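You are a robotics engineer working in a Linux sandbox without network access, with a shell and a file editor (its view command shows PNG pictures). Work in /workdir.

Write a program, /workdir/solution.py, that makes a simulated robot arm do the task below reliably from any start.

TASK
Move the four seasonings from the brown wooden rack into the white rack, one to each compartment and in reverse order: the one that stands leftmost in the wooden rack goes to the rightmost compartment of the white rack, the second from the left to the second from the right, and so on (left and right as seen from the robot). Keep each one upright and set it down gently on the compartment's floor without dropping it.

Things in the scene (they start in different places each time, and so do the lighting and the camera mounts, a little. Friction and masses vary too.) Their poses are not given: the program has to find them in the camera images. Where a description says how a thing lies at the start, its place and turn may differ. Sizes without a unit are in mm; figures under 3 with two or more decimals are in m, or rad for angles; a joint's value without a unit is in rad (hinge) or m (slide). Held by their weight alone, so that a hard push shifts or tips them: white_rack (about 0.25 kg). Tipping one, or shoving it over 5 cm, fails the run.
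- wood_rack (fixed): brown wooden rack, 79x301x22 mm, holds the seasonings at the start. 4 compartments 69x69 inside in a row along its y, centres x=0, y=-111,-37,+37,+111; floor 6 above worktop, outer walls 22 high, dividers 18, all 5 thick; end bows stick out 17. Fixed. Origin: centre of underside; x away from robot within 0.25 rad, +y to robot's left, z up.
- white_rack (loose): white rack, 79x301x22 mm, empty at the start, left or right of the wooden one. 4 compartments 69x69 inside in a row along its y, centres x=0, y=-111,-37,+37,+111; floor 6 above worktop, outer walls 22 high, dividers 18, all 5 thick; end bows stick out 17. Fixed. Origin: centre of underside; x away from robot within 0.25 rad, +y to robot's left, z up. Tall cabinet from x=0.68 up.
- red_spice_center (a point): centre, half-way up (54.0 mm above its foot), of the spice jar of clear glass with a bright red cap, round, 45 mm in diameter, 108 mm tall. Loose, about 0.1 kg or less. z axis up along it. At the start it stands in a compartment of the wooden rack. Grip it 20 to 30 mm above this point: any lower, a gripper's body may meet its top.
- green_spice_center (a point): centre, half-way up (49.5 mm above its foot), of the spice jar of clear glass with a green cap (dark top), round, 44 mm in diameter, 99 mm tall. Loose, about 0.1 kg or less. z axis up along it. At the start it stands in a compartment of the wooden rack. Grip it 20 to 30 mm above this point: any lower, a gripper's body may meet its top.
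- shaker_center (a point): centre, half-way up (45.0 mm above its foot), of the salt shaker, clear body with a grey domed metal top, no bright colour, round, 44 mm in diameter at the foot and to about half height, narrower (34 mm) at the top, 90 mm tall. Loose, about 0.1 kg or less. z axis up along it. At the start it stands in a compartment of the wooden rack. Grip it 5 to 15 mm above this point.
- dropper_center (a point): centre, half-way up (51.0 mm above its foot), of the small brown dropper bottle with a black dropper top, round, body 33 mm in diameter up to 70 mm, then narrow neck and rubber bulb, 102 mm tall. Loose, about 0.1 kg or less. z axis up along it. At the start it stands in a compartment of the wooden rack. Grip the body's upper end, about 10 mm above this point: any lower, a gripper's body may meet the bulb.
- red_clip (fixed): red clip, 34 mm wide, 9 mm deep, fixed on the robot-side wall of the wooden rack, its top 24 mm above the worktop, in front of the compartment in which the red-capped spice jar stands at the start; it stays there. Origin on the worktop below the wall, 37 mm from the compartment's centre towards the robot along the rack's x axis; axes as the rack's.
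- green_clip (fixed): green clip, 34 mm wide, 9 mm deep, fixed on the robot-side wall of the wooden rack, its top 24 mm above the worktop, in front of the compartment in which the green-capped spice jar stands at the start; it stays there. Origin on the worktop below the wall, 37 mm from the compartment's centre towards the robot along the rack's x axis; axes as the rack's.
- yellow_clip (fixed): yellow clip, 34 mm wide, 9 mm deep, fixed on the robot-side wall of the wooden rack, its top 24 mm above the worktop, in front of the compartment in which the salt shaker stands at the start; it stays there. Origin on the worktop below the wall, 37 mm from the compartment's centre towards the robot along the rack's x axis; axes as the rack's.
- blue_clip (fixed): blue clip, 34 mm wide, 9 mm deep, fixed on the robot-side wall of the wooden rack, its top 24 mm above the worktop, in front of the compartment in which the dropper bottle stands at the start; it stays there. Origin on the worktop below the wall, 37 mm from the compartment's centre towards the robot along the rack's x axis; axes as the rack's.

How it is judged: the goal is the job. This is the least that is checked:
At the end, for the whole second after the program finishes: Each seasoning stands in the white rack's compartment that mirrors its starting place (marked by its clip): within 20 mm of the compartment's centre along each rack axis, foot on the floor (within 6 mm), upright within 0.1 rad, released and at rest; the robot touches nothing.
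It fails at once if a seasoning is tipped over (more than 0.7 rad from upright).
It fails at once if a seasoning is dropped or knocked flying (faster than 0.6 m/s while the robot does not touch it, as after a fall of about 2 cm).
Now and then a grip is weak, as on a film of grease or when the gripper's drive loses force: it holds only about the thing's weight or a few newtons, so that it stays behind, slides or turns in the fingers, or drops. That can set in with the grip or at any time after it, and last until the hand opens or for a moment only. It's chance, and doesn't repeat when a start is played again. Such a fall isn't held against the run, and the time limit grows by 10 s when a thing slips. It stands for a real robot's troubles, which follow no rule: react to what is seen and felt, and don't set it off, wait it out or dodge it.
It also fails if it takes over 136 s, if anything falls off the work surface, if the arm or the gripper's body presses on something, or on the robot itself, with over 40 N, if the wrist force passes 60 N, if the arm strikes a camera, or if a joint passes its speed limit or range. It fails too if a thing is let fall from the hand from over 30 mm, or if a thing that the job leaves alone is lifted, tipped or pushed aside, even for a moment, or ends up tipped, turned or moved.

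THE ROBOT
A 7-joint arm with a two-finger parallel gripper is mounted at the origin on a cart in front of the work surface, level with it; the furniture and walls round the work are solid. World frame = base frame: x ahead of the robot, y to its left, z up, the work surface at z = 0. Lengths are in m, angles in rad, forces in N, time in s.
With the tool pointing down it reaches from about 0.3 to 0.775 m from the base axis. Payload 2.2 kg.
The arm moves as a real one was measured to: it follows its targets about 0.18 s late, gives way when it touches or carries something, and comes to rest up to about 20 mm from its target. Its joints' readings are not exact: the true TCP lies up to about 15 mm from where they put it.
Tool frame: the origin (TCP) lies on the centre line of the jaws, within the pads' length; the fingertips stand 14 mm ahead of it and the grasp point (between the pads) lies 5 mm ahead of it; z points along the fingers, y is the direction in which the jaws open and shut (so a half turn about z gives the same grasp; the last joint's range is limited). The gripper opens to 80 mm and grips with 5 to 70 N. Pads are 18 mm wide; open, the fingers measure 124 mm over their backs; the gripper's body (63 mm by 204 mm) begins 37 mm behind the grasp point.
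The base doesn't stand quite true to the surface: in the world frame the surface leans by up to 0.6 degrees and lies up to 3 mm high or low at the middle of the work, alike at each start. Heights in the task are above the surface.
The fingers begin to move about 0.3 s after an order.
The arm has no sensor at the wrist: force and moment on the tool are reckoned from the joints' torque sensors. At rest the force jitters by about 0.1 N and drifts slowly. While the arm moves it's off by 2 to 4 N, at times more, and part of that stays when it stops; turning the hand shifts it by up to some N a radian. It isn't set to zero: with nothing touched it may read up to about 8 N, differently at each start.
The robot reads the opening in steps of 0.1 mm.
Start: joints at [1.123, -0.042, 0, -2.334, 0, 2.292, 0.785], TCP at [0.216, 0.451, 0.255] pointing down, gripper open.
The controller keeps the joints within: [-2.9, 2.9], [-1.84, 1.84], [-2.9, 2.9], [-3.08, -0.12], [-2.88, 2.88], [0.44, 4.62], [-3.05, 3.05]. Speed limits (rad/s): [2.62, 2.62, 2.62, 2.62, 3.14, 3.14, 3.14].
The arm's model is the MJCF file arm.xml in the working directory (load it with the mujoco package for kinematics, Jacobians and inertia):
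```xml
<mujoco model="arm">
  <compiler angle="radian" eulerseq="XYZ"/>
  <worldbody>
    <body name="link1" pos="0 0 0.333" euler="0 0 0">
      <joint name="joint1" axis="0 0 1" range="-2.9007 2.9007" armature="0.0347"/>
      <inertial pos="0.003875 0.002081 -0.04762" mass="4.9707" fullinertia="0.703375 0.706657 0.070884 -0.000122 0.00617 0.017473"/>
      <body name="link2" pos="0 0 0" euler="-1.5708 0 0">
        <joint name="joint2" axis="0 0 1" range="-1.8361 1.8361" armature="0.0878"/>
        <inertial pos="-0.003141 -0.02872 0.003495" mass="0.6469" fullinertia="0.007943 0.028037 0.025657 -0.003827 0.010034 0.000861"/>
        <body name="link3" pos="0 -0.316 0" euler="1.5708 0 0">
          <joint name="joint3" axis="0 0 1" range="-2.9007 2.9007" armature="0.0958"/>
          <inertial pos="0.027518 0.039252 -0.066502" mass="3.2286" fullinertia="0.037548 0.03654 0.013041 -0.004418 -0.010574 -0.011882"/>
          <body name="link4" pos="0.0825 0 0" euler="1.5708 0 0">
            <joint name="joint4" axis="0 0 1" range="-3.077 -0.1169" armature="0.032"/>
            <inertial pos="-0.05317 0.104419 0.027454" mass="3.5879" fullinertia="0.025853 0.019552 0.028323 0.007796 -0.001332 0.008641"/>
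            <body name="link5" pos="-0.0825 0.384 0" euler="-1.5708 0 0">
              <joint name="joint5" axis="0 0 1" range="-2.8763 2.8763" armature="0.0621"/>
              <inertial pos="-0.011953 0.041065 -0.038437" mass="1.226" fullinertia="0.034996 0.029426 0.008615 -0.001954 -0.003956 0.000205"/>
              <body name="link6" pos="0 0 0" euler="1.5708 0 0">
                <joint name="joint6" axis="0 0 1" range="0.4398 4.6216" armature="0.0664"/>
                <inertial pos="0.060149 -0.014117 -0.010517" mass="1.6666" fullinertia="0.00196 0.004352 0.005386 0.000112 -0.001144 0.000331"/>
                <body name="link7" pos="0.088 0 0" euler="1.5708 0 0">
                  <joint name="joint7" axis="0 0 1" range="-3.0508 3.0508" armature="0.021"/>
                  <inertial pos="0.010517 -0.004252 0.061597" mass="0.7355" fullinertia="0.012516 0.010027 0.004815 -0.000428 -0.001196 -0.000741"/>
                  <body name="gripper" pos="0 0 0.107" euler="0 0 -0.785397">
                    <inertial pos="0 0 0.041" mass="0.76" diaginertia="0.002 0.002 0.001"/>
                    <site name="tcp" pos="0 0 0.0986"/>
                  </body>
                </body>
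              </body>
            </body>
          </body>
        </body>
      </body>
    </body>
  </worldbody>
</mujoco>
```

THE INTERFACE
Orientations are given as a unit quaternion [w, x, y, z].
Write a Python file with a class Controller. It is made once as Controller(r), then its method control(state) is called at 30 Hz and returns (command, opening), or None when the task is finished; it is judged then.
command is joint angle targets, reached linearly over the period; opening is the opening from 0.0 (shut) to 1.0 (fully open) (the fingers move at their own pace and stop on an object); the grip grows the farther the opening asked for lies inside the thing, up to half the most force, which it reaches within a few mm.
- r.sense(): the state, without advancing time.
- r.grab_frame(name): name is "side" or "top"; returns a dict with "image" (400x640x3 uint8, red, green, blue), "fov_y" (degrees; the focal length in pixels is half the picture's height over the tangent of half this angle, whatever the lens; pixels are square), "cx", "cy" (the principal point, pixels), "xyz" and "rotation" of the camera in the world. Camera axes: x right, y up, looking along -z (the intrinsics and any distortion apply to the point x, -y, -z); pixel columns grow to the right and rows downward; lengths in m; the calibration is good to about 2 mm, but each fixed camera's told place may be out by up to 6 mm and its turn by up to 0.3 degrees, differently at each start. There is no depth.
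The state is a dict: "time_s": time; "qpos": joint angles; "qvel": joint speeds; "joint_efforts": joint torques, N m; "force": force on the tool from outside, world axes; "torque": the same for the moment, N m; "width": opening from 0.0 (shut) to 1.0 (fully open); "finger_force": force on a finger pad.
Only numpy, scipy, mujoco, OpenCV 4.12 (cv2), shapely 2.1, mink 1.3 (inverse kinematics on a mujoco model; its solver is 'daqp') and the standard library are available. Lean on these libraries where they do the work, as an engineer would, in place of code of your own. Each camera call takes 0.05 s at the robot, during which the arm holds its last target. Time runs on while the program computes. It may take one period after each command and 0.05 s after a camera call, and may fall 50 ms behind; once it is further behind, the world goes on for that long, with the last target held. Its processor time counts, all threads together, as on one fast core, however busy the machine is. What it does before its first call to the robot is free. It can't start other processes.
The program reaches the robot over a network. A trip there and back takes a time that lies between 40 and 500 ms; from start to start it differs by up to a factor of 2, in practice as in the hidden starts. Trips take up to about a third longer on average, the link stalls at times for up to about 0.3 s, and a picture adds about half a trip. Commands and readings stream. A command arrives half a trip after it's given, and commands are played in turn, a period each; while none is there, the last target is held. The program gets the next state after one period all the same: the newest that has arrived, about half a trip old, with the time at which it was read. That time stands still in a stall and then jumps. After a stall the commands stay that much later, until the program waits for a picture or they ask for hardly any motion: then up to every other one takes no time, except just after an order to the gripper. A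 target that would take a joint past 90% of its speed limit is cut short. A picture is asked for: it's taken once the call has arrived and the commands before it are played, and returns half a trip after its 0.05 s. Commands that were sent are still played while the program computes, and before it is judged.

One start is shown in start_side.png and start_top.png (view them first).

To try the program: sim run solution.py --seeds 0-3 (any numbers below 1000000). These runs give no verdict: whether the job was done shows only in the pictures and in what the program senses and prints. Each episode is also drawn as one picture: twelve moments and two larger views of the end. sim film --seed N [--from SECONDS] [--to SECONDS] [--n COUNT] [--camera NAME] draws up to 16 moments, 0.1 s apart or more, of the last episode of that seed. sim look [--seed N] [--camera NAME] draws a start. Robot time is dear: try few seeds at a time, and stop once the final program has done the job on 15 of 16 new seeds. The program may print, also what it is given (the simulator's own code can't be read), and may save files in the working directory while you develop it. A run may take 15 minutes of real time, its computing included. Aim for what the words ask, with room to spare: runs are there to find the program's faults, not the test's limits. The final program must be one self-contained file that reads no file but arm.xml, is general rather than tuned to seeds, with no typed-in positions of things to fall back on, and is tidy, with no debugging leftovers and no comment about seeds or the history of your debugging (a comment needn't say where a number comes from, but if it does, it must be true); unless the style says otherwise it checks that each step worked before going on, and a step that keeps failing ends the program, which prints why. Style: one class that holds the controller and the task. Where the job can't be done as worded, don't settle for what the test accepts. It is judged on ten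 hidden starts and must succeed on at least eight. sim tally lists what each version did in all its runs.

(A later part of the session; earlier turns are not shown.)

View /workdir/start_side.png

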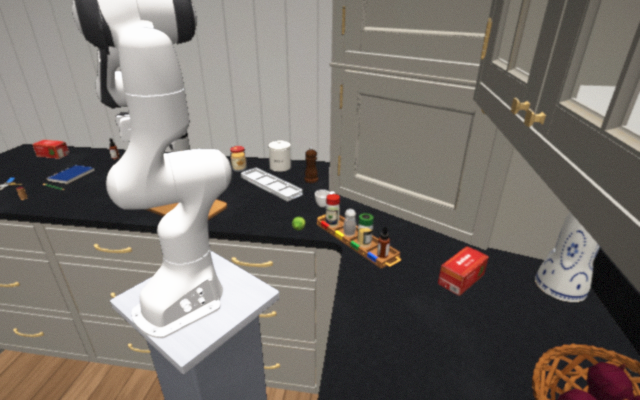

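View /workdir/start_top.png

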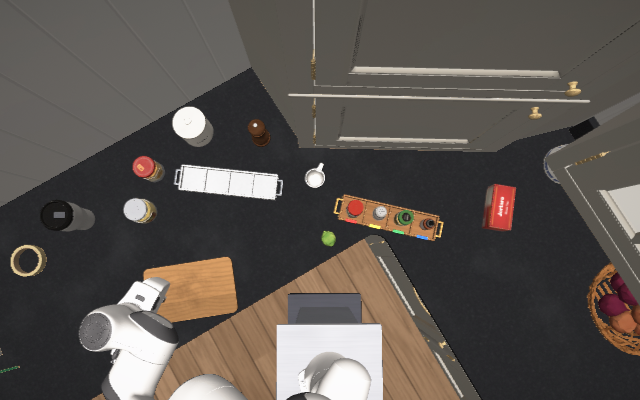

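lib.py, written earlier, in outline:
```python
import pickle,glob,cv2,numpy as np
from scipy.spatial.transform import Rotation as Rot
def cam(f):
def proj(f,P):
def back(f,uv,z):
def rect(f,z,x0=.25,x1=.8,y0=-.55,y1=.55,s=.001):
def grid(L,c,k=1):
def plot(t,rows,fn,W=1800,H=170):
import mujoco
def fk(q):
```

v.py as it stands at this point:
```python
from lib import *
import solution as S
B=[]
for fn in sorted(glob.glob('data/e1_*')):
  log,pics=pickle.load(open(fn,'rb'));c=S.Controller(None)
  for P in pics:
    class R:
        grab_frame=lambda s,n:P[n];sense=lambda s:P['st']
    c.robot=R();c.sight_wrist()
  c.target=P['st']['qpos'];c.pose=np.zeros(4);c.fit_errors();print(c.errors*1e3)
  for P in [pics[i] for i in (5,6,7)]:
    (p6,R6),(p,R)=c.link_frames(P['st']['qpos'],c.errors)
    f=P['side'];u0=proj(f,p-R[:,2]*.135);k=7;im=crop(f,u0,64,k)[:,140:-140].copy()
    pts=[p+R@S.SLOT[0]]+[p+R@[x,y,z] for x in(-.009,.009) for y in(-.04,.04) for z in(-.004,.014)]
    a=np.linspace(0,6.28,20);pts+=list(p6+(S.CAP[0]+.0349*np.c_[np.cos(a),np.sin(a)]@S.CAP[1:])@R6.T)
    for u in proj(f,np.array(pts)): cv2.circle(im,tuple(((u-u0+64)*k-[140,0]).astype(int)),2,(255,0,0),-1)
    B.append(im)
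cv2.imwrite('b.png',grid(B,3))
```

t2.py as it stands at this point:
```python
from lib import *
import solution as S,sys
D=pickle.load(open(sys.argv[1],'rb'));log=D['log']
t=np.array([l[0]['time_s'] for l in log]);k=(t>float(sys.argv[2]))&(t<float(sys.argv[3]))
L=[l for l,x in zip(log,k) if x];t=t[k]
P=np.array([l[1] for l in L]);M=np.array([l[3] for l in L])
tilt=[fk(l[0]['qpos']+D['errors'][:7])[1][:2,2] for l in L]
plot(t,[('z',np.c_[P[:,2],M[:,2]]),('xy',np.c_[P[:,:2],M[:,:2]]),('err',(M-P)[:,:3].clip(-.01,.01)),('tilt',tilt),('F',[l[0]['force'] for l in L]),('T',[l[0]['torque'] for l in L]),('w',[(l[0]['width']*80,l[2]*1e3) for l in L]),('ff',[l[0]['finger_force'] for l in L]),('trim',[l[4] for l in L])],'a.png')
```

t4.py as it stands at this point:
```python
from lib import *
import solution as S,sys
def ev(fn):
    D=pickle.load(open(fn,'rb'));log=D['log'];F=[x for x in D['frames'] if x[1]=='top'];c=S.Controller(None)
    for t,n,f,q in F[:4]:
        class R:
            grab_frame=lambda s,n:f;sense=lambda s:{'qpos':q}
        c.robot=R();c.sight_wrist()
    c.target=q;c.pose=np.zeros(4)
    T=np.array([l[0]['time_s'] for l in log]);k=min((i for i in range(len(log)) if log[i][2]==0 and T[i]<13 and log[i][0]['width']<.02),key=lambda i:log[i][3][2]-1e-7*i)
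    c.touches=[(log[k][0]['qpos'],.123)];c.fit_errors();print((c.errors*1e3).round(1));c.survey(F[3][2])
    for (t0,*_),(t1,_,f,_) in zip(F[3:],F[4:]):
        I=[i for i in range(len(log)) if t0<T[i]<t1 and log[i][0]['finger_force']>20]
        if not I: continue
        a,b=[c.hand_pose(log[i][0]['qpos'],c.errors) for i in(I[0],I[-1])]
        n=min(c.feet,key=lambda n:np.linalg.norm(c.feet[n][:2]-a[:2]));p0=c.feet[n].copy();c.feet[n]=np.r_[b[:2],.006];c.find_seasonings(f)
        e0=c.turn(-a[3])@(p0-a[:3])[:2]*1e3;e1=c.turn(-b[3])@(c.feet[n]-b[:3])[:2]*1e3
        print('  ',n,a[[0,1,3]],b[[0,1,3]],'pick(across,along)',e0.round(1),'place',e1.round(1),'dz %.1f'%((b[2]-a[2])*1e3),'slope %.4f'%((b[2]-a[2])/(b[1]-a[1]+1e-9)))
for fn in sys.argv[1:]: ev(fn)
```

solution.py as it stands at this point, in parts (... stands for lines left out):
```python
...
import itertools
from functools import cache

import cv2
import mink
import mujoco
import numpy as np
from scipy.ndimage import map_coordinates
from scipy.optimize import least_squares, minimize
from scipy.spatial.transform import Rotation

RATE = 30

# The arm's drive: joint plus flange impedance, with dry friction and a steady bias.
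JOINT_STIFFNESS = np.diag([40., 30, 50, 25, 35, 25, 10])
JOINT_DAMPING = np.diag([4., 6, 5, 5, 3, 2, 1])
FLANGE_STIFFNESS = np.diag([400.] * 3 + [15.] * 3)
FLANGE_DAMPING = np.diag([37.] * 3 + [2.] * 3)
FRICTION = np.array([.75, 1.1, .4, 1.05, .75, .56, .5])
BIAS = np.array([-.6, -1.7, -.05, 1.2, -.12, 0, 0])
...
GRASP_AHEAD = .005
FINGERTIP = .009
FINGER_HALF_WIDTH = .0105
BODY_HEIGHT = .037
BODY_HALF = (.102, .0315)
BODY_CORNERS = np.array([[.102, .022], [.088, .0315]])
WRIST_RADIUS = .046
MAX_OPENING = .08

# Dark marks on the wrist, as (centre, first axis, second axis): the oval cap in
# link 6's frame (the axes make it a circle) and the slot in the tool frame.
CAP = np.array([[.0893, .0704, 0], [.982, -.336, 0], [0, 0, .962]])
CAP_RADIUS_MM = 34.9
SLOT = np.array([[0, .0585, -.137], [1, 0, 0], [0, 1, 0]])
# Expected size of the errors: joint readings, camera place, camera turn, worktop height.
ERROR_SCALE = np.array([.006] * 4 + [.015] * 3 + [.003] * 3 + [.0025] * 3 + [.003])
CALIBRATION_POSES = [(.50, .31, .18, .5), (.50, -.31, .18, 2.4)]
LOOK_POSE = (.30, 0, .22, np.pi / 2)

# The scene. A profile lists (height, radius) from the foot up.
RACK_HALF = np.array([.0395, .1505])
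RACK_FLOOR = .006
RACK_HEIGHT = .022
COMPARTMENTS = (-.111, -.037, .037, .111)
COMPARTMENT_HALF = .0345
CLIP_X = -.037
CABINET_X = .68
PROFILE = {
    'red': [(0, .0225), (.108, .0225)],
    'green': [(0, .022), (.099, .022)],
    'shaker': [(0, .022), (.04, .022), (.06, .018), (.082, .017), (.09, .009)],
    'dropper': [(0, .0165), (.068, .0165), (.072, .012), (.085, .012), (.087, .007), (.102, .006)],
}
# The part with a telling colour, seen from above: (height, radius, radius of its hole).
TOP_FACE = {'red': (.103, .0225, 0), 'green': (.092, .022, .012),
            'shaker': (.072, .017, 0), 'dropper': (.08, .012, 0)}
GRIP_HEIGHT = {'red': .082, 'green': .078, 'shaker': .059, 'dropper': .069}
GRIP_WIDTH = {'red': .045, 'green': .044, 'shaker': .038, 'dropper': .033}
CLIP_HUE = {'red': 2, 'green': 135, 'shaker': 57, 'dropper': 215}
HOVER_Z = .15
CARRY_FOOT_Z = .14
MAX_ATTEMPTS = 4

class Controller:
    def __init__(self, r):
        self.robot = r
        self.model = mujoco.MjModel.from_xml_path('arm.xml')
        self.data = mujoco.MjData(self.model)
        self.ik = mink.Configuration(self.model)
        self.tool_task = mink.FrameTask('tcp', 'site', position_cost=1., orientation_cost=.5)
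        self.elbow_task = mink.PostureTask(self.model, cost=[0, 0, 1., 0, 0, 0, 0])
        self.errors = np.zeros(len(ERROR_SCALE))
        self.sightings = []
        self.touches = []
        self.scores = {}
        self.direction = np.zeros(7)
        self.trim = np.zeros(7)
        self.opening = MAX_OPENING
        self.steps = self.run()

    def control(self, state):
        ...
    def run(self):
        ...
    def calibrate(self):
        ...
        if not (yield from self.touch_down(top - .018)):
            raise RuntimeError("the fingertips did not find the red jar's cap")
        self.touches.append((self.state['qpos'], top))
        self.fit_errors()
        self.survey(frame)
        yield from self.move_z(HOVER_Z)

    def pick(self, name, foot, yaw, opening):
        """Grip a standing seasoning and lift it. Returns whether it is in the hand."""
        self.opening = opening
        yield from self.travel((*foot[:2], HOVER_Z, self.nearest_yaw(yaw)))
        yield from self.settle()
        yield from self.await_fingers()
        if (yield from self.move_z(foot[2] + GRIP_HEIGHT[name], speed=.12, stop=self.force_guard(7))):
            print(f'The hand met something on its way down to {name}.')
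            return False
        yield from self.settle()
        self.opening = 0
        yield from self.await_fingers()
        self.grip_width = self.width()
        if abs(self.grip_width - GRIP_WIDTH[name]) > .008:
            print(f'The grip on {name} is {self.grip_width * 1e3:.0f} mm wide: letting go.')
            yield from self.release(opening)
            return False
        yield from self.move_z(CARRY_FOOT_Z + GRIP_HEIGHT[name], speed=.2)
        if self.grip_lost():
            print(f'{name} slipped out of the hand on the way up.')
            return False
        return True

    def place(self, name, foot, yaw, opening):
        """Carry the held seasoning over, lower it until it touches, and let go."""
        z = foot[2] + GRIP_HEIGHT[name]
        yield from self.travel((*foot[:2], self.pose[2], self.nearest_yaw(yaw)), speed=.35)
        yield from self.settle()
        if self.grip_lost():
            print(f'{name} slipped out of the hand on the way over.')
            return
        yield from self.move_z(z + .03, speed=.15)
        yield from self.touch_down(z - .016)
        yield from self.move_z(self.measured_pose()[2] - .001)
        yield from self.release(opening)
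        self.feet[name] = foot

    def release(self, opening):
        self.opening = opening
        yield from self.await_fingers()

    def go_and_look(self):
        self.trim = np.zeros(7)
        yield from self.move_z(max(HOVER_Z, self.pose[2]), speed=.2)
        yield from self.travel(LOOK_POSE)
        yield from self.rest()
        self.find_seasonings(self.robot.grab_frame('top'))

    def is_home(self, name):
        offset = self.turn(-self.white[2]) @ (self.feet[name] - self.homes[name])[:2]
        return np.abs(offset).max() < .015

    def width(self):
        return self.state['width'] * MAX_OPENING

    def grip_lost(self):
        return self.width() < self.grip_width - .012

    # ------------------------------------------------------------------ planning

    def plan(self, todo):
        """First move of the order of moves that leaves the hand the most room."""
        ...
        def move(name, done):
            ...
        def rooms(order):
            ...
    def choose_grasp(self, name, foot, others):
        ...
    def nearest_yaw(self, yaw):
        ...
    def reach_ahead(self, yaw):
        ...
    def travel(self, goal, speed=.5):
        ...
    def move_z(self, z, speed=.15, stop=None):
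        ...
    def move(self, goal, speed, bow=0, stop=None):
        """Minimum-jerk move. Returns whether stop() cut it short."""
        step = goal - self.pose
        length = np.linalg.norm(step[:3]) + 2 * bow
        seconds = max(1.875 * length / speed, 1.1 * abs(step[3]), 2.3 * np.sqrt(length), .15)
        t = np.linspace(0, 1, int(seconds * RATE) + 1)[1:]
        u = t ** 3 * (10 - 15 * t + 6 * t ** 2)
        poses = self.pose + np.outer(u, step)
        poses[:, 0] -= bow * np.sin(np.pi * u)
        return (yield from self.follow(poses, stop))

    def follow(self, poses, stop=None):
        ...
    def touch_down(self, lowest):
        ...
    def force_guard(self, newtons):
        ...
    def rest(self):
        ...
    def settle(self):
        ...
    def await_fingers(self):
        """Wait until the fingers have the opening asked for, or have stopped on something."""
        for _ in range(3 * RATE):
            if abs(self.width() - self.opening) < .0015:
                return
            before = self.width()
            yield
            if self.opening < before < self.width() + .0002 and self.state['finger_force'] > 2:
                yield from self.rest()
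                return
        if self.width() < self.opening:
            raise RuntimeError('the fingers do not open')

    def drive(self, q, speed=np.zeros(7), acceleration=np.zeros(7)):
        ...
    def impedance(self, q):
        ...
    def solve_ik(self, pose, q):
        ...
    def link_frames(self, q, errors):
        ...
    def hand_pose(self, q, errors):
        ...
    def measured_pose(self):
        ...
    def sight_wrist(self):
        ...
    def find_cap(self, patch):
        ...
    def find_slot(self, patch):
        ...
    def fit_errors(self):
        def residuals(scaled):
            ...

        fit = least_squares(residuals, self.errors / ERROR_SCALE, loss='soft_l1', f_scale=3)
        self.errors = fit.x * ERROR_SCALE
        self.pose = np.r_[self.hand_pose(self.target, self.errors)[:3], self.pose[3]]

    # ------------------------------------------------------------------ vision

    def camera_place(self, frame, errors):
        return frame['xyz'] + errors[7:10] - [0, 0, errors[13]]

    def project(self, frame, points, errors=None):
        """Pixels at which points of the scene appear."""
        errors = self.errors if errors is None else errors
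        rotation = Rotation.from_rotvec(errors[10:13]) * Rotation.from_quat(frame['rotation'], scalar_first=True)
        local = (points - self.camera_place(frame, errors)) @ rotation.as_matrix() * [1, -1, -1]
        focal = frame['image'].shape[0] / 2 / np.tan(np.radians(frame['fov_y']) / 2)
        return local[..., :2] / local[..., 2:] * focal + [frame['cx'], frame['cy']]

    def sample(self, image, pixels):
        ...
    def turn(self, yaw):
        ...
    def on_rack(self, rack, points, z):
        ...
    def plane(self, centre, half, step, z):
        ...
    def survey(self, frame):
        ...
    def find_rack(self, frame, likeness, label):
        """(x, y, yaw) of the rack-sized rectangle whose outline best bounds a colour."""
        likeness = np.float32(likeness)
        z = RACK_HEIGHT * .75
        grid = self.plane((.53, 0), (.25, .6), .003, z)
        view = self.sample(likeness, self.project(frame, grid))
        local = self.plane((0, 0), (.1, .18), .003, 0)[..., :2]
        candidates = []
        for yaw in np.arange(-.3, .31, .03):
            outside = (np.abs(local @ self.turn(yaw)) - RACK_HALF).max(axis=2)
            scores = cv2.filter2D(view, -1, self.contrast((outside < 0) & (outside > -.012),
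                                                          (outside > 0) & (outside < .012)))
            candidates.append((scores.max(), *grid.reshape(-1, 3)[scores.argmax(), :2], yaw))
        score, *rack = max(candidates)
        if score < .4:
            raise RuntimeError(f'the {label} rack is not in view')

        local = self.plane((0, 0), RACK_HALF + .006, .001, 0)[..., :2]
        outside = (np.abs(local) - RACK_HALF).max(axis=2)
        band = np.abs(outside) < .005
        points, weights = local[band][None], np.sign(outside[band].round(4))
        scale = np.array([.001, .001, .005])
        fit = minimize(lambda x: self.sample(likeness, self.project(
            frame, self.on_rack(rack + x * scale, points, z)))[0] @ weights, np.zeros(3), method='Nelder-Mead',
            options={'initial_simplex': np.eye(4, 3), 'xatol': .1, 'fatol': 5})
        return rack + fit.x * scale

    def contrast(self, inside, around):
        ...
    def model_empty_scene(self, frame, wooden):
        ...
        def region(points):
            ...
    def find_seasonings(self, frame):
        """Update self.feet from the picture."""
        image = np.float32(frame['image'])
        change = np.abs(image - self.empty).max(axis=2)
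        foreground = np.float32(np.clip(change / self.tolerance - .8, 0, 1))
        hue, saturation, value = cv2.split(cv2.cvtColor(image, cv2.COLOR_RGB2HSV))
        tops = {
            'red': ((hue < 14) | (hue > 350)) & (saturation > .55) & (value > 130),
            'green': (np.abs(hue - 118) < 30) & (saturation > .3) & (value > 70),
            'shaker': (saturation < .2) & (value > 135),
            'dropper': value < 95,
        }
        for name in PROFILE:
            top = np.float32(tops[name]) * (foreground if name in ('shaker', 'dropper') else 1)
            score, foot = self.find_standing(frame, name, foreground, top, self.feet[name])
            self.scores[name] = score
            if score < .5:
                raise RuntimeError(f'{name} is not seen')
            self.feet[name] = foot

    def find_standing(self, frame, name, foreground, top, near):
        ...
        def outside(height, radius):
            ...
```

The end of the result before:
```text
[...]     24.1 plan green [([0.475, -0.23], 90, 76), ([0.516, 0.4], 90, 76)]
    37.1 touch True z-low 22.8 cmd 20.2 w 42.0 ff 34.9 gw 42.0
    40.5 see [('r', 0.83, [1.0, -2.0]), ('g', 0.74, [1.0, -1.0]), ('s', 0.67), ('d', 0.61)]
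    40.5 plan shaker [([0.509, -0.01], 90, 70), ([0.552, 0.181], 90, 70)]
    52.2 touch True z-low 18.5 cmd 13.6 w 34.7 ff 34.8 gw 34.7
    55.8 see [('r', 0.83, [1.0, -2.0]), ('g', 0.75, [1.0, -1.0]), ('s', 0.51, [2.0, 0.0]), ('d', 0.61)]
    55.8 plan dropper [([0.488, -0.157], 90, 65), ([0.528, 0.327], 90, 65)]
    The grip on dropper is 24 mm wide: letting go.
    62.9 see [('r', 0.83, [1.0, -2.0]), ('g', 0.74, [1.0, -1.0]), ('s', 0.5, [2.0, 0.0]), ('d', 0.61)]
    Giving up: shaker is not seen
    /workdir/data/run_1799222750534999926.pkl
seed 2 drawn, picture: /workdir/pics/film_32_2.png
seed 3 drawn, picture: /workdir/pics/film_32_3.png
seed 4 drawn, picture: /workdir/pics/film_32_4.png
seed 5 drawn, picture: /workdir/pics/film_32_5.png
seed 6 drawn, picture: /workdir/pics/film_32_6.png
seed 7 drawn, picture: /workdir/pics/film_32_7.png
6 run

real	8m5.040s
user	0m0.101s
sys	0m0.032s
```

```bash
cd /workdir; cat > v.py <<'E'
from lib import *
import solution as S
L=[]
for fn in ['614743247941','612674737176','649574514692','788580214115','750534999926']:
    D=pickle.load(open('data/run_1799222%s.pkl'%fn,'rb'));F=D['frames'];c=S.Controller(None);c.errors=D['errors'];c.survey(F[3][2]);f=F[-1][2]
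    u=c.project(f,c.homes['shaker']+[0,0,.04]);L.append(crop(f,u,22,8))
    d=np.abs(f['image']-c.empty).max(2);L.append(crop({'image':np.dstack([np.uint8((d*4).clip(0,255))]*3)},u,22,8))
    print(f['image'][int(u[1]),int(u[0])-10:int(u[0])+10,1],c.empty[int(u[1]),int(u[0])-10:int(u[0])+10:3,1])
cv2.imwrite('b.png',grid(L[::2]+L[1::2],5))
E
python v.py; python t2.py data/run_1799222788580214115.pkl 13 26
cat solution.py devtail.py > dev.py; cat >> dev.py <<'E'
    def run(s):
        s.target=s.state['qpos'].copy();s.drive(s.target);s.pose=s.measured_pose();yield from s.calibrate()
        for n,H in (('dropper',(.065,.063,.061,.059,.057)),('shaker',(.055,.052,.049))):
            f=s.feet[n];s.opening=.065;yield from s.travel((*f[:2],.15,1.57));yield from s.settle()
            for h in H:
                yield from s.move_z(f[2]+h,speed=.08);yield from s.rest();F=s.state['force'][2];z=s.measured_pose()[2]-f[2]
                s.opening=0;yield from s.await_fingers();print(n,h,round(z,4),round(F,1),round(s.width(),4));s.robot.grab_frame('side');yield from s.release(.055)
            yield from s.move_z(.15)
E
sim run dev.py --seeds 1
```

View /workdir/b.png

View /workdir/a.png

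```text
[255 255 255 255 251 158 169 174 234 243 247 247 247 247 246 242 234 194 187 255] [255. 255. 254. 255. 255. 255. 255.]
[255 255 255 255 253 135 205 231 242 234 253 253 250 225 242 222 192 240 255 255] [255. 255. 255. 255. 255. 255. 255.]
[ 52 108 220 243 243 238 217 238 217 242 241 235 222 177 113 144 143 129 115 121] [ 50. 219. 254. 254. 254. 254. 254.]
[250 247 184 114 114 120 137 132 126 194 195 232 234 198 207 237 237 237 237 230] [249. 249. 250. 249. 250. 248. 241.]
[253 219 254 253 233 217 244 239 217 239 216 243 244 242 233 227 124 129 162 252] [252. 253. 253. 253. 253. 253. 253.]
seed 1: ran (37.28 s, 0.46 s of it while the program computed)
  peaks (forces smoothed over 0.04 s; joint_speed as a share of its limit): {'wrist_N': 2.99, 'joint_speed': 0.74}
  printed:
    6.1 err [1.0, 3.6, 5.9, -4.3, 21.6, -7.7, -27.1, 1.6, -2.4, 2.9, -3.6, -2.1, 0.5, -0.0] 01010101
    6.1 see [('r', 0.79), ('g', 0.65), ('s', 0.76), ('d', 0.64)]
    9.7 touch True z-low 15.8 cmd 12.6 w 0.4 ff 1.2 gw 0.0
    9.7 err [1.0, 2.8, 5.8, -3.9, 21.5, -8.6, -26.8, 1.4, -2.3, 3.4, -3.7, -2.3, 0.5, -1.6] 01010101
    9.7 see [('r', 0.79), ('g', 0.65), ('s', 0.76), ('d', 0.64)]
    dropper 0.065 0.0653 0.2 0.0295
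    dropper 0.063 0.0634 0.3 0.0304
    dropper 0.061 0.062 0.8 0.0307
    dropper 0.059 0.0609 0.8 0.0309
    dropper 0.057 0.0606 2.0 0.031
    shaker 0.055 0.0556 -1.1 0.0359
    shaker 0.052 0.0526 -1.1 0.0368
    shaker 0.049 0.0517 0.7 0.037
    /workdir/data/run_1799223144481943597.pkl
seed 1 drawn, picture: /workdir/pics/film_33_1.png
1 run
```

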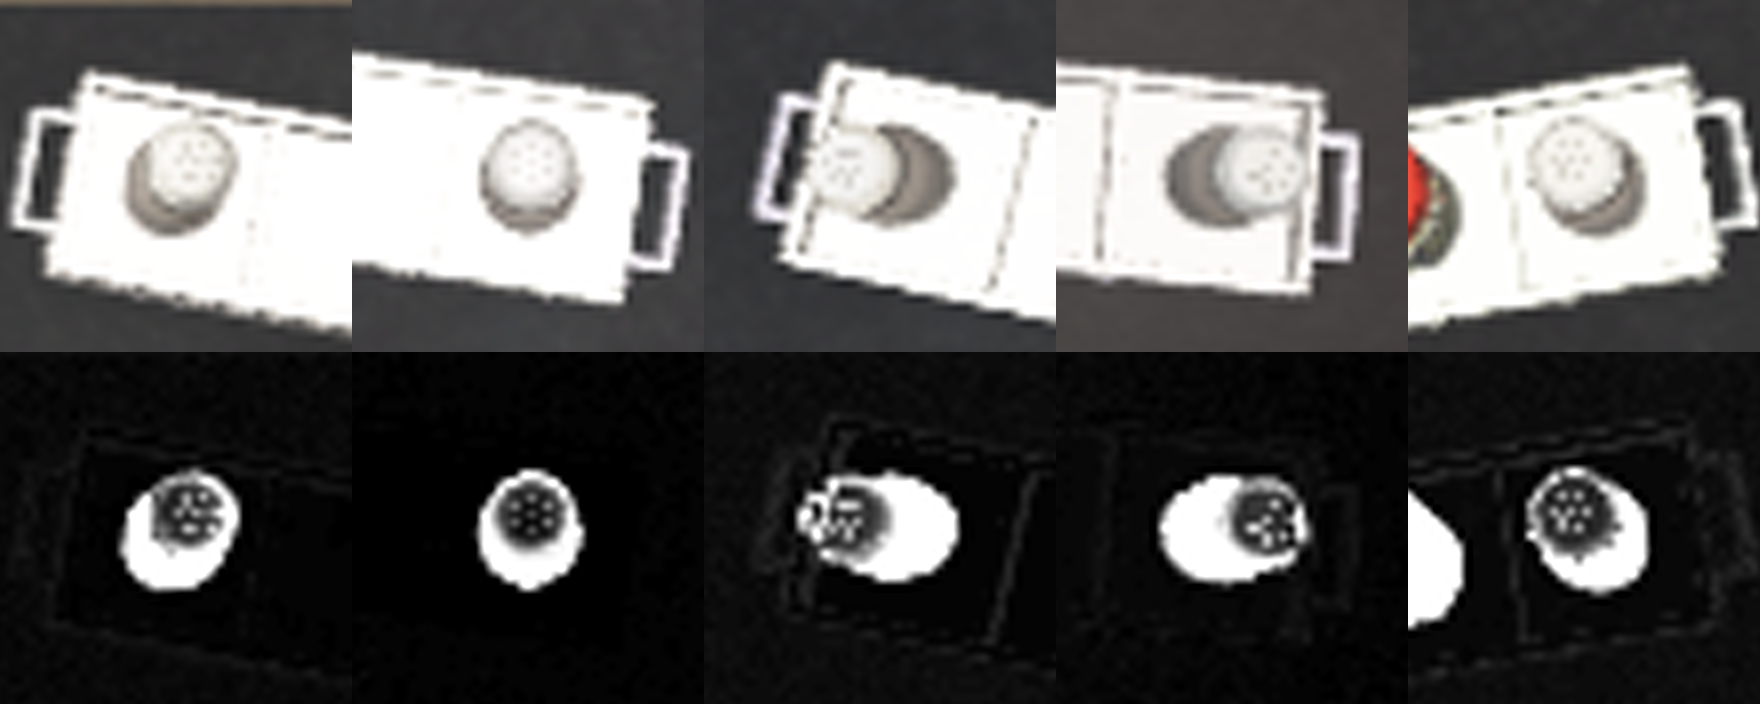

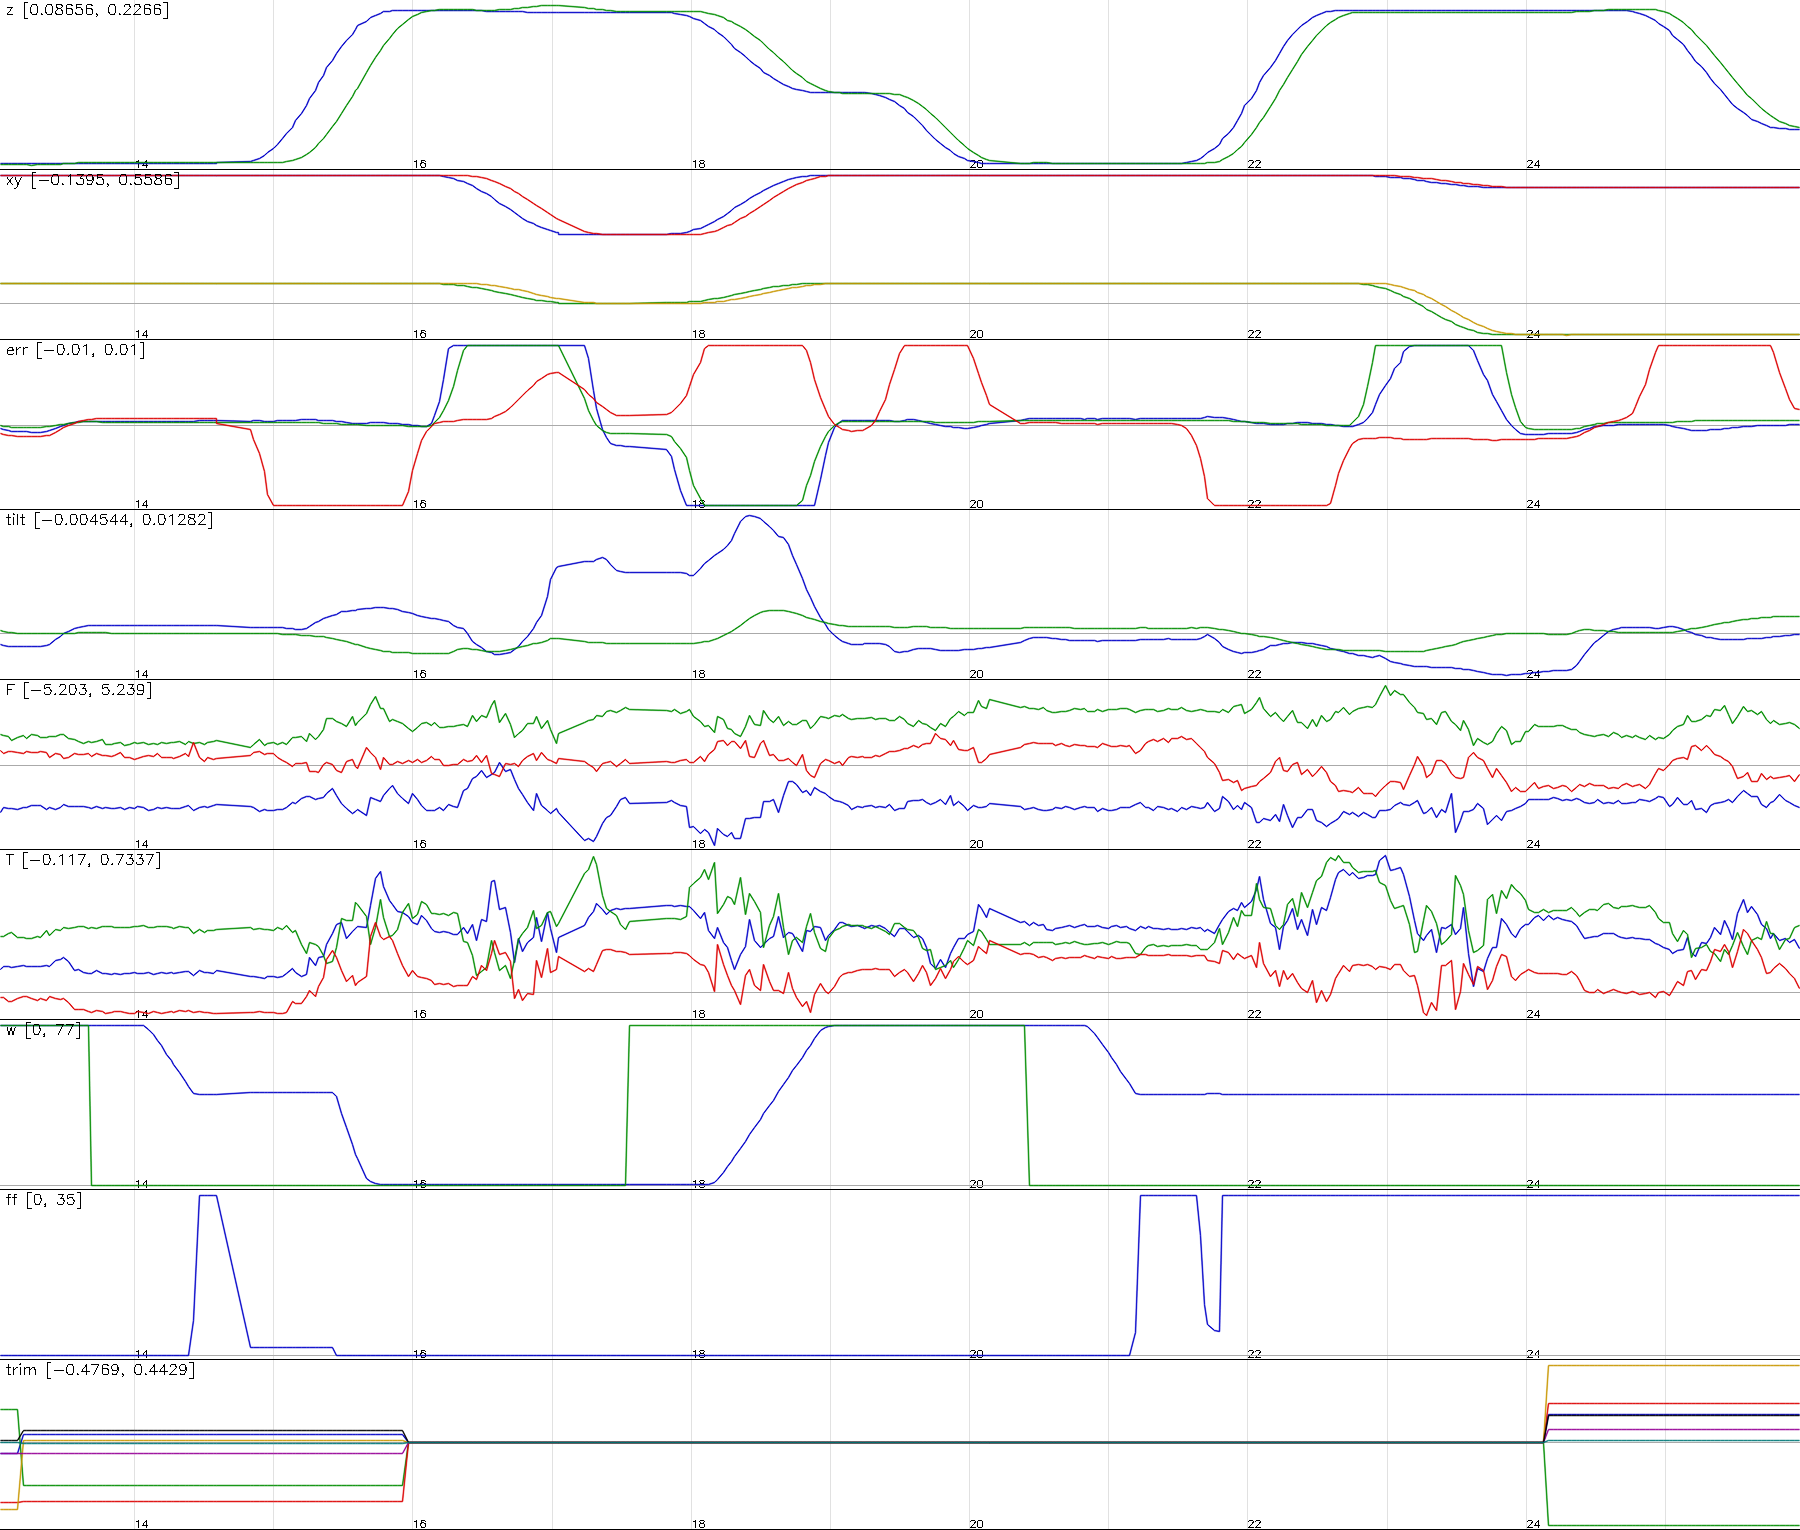

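```bash
cd /workdir; python - <<'E'
s=open('solution.py').read()
def R(a,b):
    global s
    assert a in s,a
    s=s.replace(a,b)
def F(name,nxt,new):
    global s
    a=s.index('    def %s('%name);b=s.index(nxt,a+10);s=s[:a]+new+s[b:]
R("import map_coordinates","import binary_closing, binary_erosion, binary_fill_holes, map_coordinates")
R("'dropper': .069}","'dropper': .063}")
R("(.068, .0165), (.072, .012), (.085, .012), (.087, .007)","(.058, .0165), (.066, .012), (.082, .012), (.085, .007)")
R("'dropper': (.08, .012, 0)","'dropper': (.078, .012, 0)")
R("# The scene. A profile","""# Undoes the worktop's lean against the base, which is the same at every start (measured by touch).
LEVELLING = Rotation.from_rotvec([-.0088, .005, 0])
WORK_CENTRE = np.array([.53, 0, 0])

# The scene. A profile""")
R("""        self.data = mujoco.MjData""","""        base = self.model.body('link1')
        base.pos = self.levelled(base.pos)
        base.quat = LEVELLING.as_quat(scalar_first=True)
        self.data = mujoco.MjData""")
R("return frame['xyz'] + errors","return self.levelled(frame['xyz']) + errors")
R("    def camera_place(","""    def levelled(self, point):
        return WORK_CENTRE + LEVELLING.apply(point - WORK_CENTRE)

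    def camera_place(""")
R("rotation = Rotation.from_rotvec(errors[10:13]) * Rotation.from_quat(frame['rotation'], scalar_first=True)","told = Rotation.from_quat(frame['rotation'], scalar_first=True)\n        rotation = Rotation.from_rotvec(errors[10:13]) * LEVELLING * told")
R("self.plane((.53, 0), (.25","self.plane(WORK_CENTRE[:2], (.25")
F('pick','    def release','''    def pick(self, name, foot, yaw, opening):
        """Grip a standing seasoning and lift it. Returns whether it is in the hand."""
        self.opening = opening
        yield from self.travel((*foot[:2], HOVER_Z, self.nearest_yaw(yaw)))
        yield from self.settle()
        yield from self.await_fingers()
        if (yield from self.move_z(foot[2] + GRIP_HEIGHT[name], speed=.12, stop=self.force_guard(7))):
            print(f'The hand met something on its way down to {name}.')
            return False
        yield from self.rest()
        if not (yield from self.grip(name, opening)):
            return False
        yield from self.move_z(CARRY_FOOT_Z + GRIP_HEIGHT[name], speed=.2)
        return self.still_held(name)

    def grip(self, name, opening):
        """Shut the hand; open and shut it again if the grip feels weak. Returns whether it is sound."""
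        for _ in range(2):
            self.opening = 0
            yield from self.await_fingers()
            fits = -.012 < self.width() - GRIP_WIDTH[name] < .008
            if fits and self.state['finger_force'] > FIRM_GRIP:
                return True
            print(f'Poor grip on {name}: {self.width() * 1e3:.0f} mm, {self.state["finger_force"]:.0f} N.')
            yield from self.release(opening)
            if not fits:
                break
        return False

    def place(self, name, foot, yaw, opening):
        """Carry the held seasoning over, lower it until it stands on the floor, and let go."""
        yield from self.travel((*foot[:2], self.pose[2], self.nearest_yaw(yaw)))
        yield from self.settle()
        self.feet[name] = foot
        if not self.still_held(name):
            return
        z = foot[2] + GRIP_HEIGHT[name]
        yield from self.move_z(z + .03, speed=.15, stop=self.force_guard(5))
        # Contact well above the floor: the seasoning has slid down in the fingers, or has swung
        # in them and met a wall. Only in the second case does it go lower a little to one side.
        centre = self.pose.copy()
        first = None
        for side in (0, 1, -1, 0):
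            if first is not None:
                goal = np.r_[centre[:2] + self.turn(centre[3]) @ (.007 * side, 0), first + .004, centre[3]]
                yield from self.move_z(goal[2])
                yield from self.move(goal, speed=.05)
            yield from self.touch_down(z - .008)
            height = self.measured_pose()[2]
            if first is None:
                first = height
            if height < max(z + .008, first - .006) or self.width() < EMPTY_HAND:
                break
        yield from self.move_z(height - .001)
        yield from self.release(opening)

''')
F('grip_lost','    # ----','''    def still_held(self, name):
        if self.width() < EMPTY_HAND:
            print(f'{name} slipped out of the hand.')
        return self.width() >= EMPTY_HAND

''')
R("MAX_OPENING = .08\n","MAX_OPENING = .08\nEMPTY_HAND = .005\nFIRM_GRIP = 20\n")
R("2.3 * np.sqrt(length)","2.6 * np.sqrt(length)")
R("""        hue, saturation, value = cv2.split(cv2.cvtColor(image, cv2.COLOR_RGB2HSV))
        tops""","""        filled = binary_fill_holes(binary_closing(foreground > .2))
        foreground[binary_erosion(filled)] = 1
        hue, saturation, value = cv2.split(cv2.cvtColor(image, cv2.COLOR_RGB2HSV))
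        tops""")
R("self.state['finger_force'] > 2:","self.state['finger_force'] > .3:")
open('solution.py','w').write(s)
d=open('devtail.py').read()
open('devtail.py','w').write(d)
E
sed -i 's/\[:21\]//' ba2.py; python t4.py $(ls data/run_1799222[67]*) 2>&1 | cut -c1-150; cat > t6.py <<'E'
from lib import *
import solution as S,sys
for fn in sys.argv[1:]:
    D=pickle.load(open(fn,'rb'));F=D['frames'];c=S.Controller(None);c.errors=D['errors'];c.survey(F[3][2]);a=dict(c.scores)
    for n in c.feet:
        c.scores={};old=dict(c.feet);c.feet=dict(c.homes)
    import types
    f=F[-1][2];c.feet=dict(c.homes);c.scores={}
    o=c.find_standing;out=[]
    def fs(fr,n,fg,top,near):
        r=o(fr,n,fg,top,near);out.append((n,round(float(r[0]),2),round(float(o(fr,n,fg,top,old[n])[0]),2),[round(float(o(fr,n,fg,top,c.homes[k])[0]),2) for k in c.homes if k!=n]));return 1,near
    c.find_standing=fs;c.find_seasonings(f);print(out)
E
python t6.py data/run_1799222[67]*
```

```text
[  0.2   3.4   6.8  -1.7  20.6 -12.  -23.8  -0.9   2.   -0.1   2.   -0.7  -0.6   1.2]
   shaker [ 0.455 -0.109  1.571] [0.551 0.038 1.572] pick(across,along) [-1.  0.] place [-1.  0.] dz 0.0 slope 0.0003
[  1.1   3.8   4.   -1.4  21.2 -12.1 -25.2  -2.5   0.7  -0.8  -2.    1.   -0.4   0.9]
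   shaker [0.545 0.076 1.57 ] [ 0.615 -0.187  0.21 ] pick(across,along) [-0.2  1.1] place [-2.4 -1.5] dz 0.2 slope -0.0009
[ -1.5   5.2   5.1  -5.2  20.5  -8.  -27.6   1.9  -3.8   4.5  -1.6  -1.6   1.3  -0.9]
   red [0.646 0.313 0.157] [ 0.564 -0.401  1.047] pick(across,along) [-0.3  0.1] place [-0.1  2.2] dz 0.2 slope -0.0002
   green [0.629 0.237 0.157] [ 0.577 -0.328  0.888] pick(across,along) [-0.3 -0.1] place [0.9 2. ] dz 0.2 slope -0.0003
   dropper [0.595 0.088 0.471] [0.595 0.088 0.471] pick(across,along) [0.  0.1] place [0. 0.] dz -0.1 slope -16.9031
   dropper [0.595 0.089 0.47 ] [0.595 0.089 0.47 ] pick(across,along) [ 0.1 -0.1] place [0. 0.] dz -0.1 slope 8.9509
   dropper [0.595 0.089 0.47 ] [0.595 0.089 0.47 ] pick(across,along) [-0.1  0. ] place [-0.9  0.5] dz -0.1 slope 6.7031
   dropper [0.594 0.089 0.524] [0.594 0.089 0.524] pick(across,along) [-0.1 -0.4] place [0.5 0.9] dz -0.1 slope 3.0244
[ -1.3   4.4   4.6  -3.5  20.8  -9.6 -24.    0.3  -1.7   3.1  -0.3  -0.    0.7  -0.2]
   red [ 0.566 -0.155  0.995] [0.434 0.202 1.571] pick(across,along) [-0.6 -0.4] place [-2.  1.] dz 0.2 slope 0.0007
   green [ 0.561 -0.24   1.571] [0.451 0.273 1.571] pick(across,along) [0.1 0.1] place [-1.  1.] dz 0.4 slope 0.0009
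   shaker [ 0.539 -0.382  1.571] [0.485 0.417 1.57 ] pick(across,along) [-0.9 -0.5] place [-1.  1.] dz 0.5 slope 0.0006
[  4.1   1.3   5.2  -3.7  19.5 -10.  -24.7   2.8   1.8   2.9   0.3   0.7  -1.1   1.3]
   red [ 0.503 -0.079  1.571] [0.541 0.255 1.571] pick(across,along) [-1.3 -0.2] place [-4.  1.] dz 0.7 slope 0.0020
   green [ 0.477 -0.229  1.571] [0.518 0.402 1.571] pick(across,along) [-1.8  0. ] place [-4.  1.] dz 1.1 slope 0.0018
   shaker [ 0.511 -0.009  1.571] [0.553 0.181 1.572] pick(across,along) [-0.9  1.1] place [0. 0.] dz 0.4 slope 0.0019
   dropper [ 0.489 -0.157  1.57 ] [ 0.489 -0.157  1.57 ] pick(across,along) [0.  0.2] place [1. 2.] dz -0.1 slope -12.4170
[  2.9   3.4   6.5  -3.7  19.8  -9.2 -24.6   1.2   0.4   0.9   1.4  -0.2  -0.6   0.4]
   red [0.559 0.086 1.571] [0.559 0.086 1.571] pick(across,along) [-1.2  0.9] place [0. 2.] dz 0.0 slope -0.0479
   red [0.558 0.086 1.57 ] [ 0.506 -0.138  1.57 ] pick(across,along) [-0.2  1.3] place [1. 1.] dz 1.8 slope -0.0079
   green [0.568 0.153 0.944] [ 0.5   -0.212  1.569] pick(across,along) [0.2 0.9] place [1. 1.] dz 0.0 slope -0.0001
   shaker [0.574 0.308 0.838] [ 0.488 -0.361  1.57 ] pick(across,along) [-1.7  0. ] place [-2.  1.] dz -0.2 slope 0.0002
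[('red', 0.0, 0.0, [0.0, 0.0, 0.2]), ('green', 0.0, 0.0, [0.0, 0.0, 0.21]), ('shaker', 0.63, 0.63, [0.0, 0.0, 0.0]), ('dropper', 0.0, 0.0, [0.0, 0.0, 0.27])]
[('red', 0.0, 0.0, [0.19, 0.0, 0.0]), ('green', 0.0, 0.0, [0.21, 0.0, 0.0]), ('shaker', 0.59, 0.59, [0.0, 0.0, 0.0]), ('dropper', 0.0, 0.0, [0.32, 0.0, 0.0])]
[('red', 0.8, 0.8, [0.0, 0.01, 0.33]), ('green', 0.77, 0.77, [0.0, 0.0, 0.4]), ('shaker', 0.0, 0.0, [0.0, 0.27, 0.26]), ('dropper', 0.0, 0.0, [0.0, 0.32, 0.19])]
[('red', 0.84, 0.84, [0.19, 0.01, 0.38]), ('green', 0.8, 0.8, [0.21, 0.0, 0.39]), ('shaker', 0.6, 0.6, [0.0, 0.3, 0.25]), ('dropper', 0.0, 0.0, [0.3, 0.31, 0.18])]
[('red', 0.84, 0.84, [0.32, 0.01, 0.2]), ('green', 0.76, 0.76, [0.0, 0.39, 0.22]), ('shaker', 0.69, 0.69, [0.28, 0.0, 0.24]), ('dropper', 0.0, 0.0, [0.35, 0.17, 0.24])]
[('red', 0.84, 0.84, [0.37, 0.01, 0.19]), ('green', 0.75, 0.75, [0.39, 0.0, 0.21]), ('shaker', 0.58, 0.58, [0.25, 0.27, 0.0]), ('dropper', 0.0, 0.0, [0.18, 0.3, 0.29])]
```

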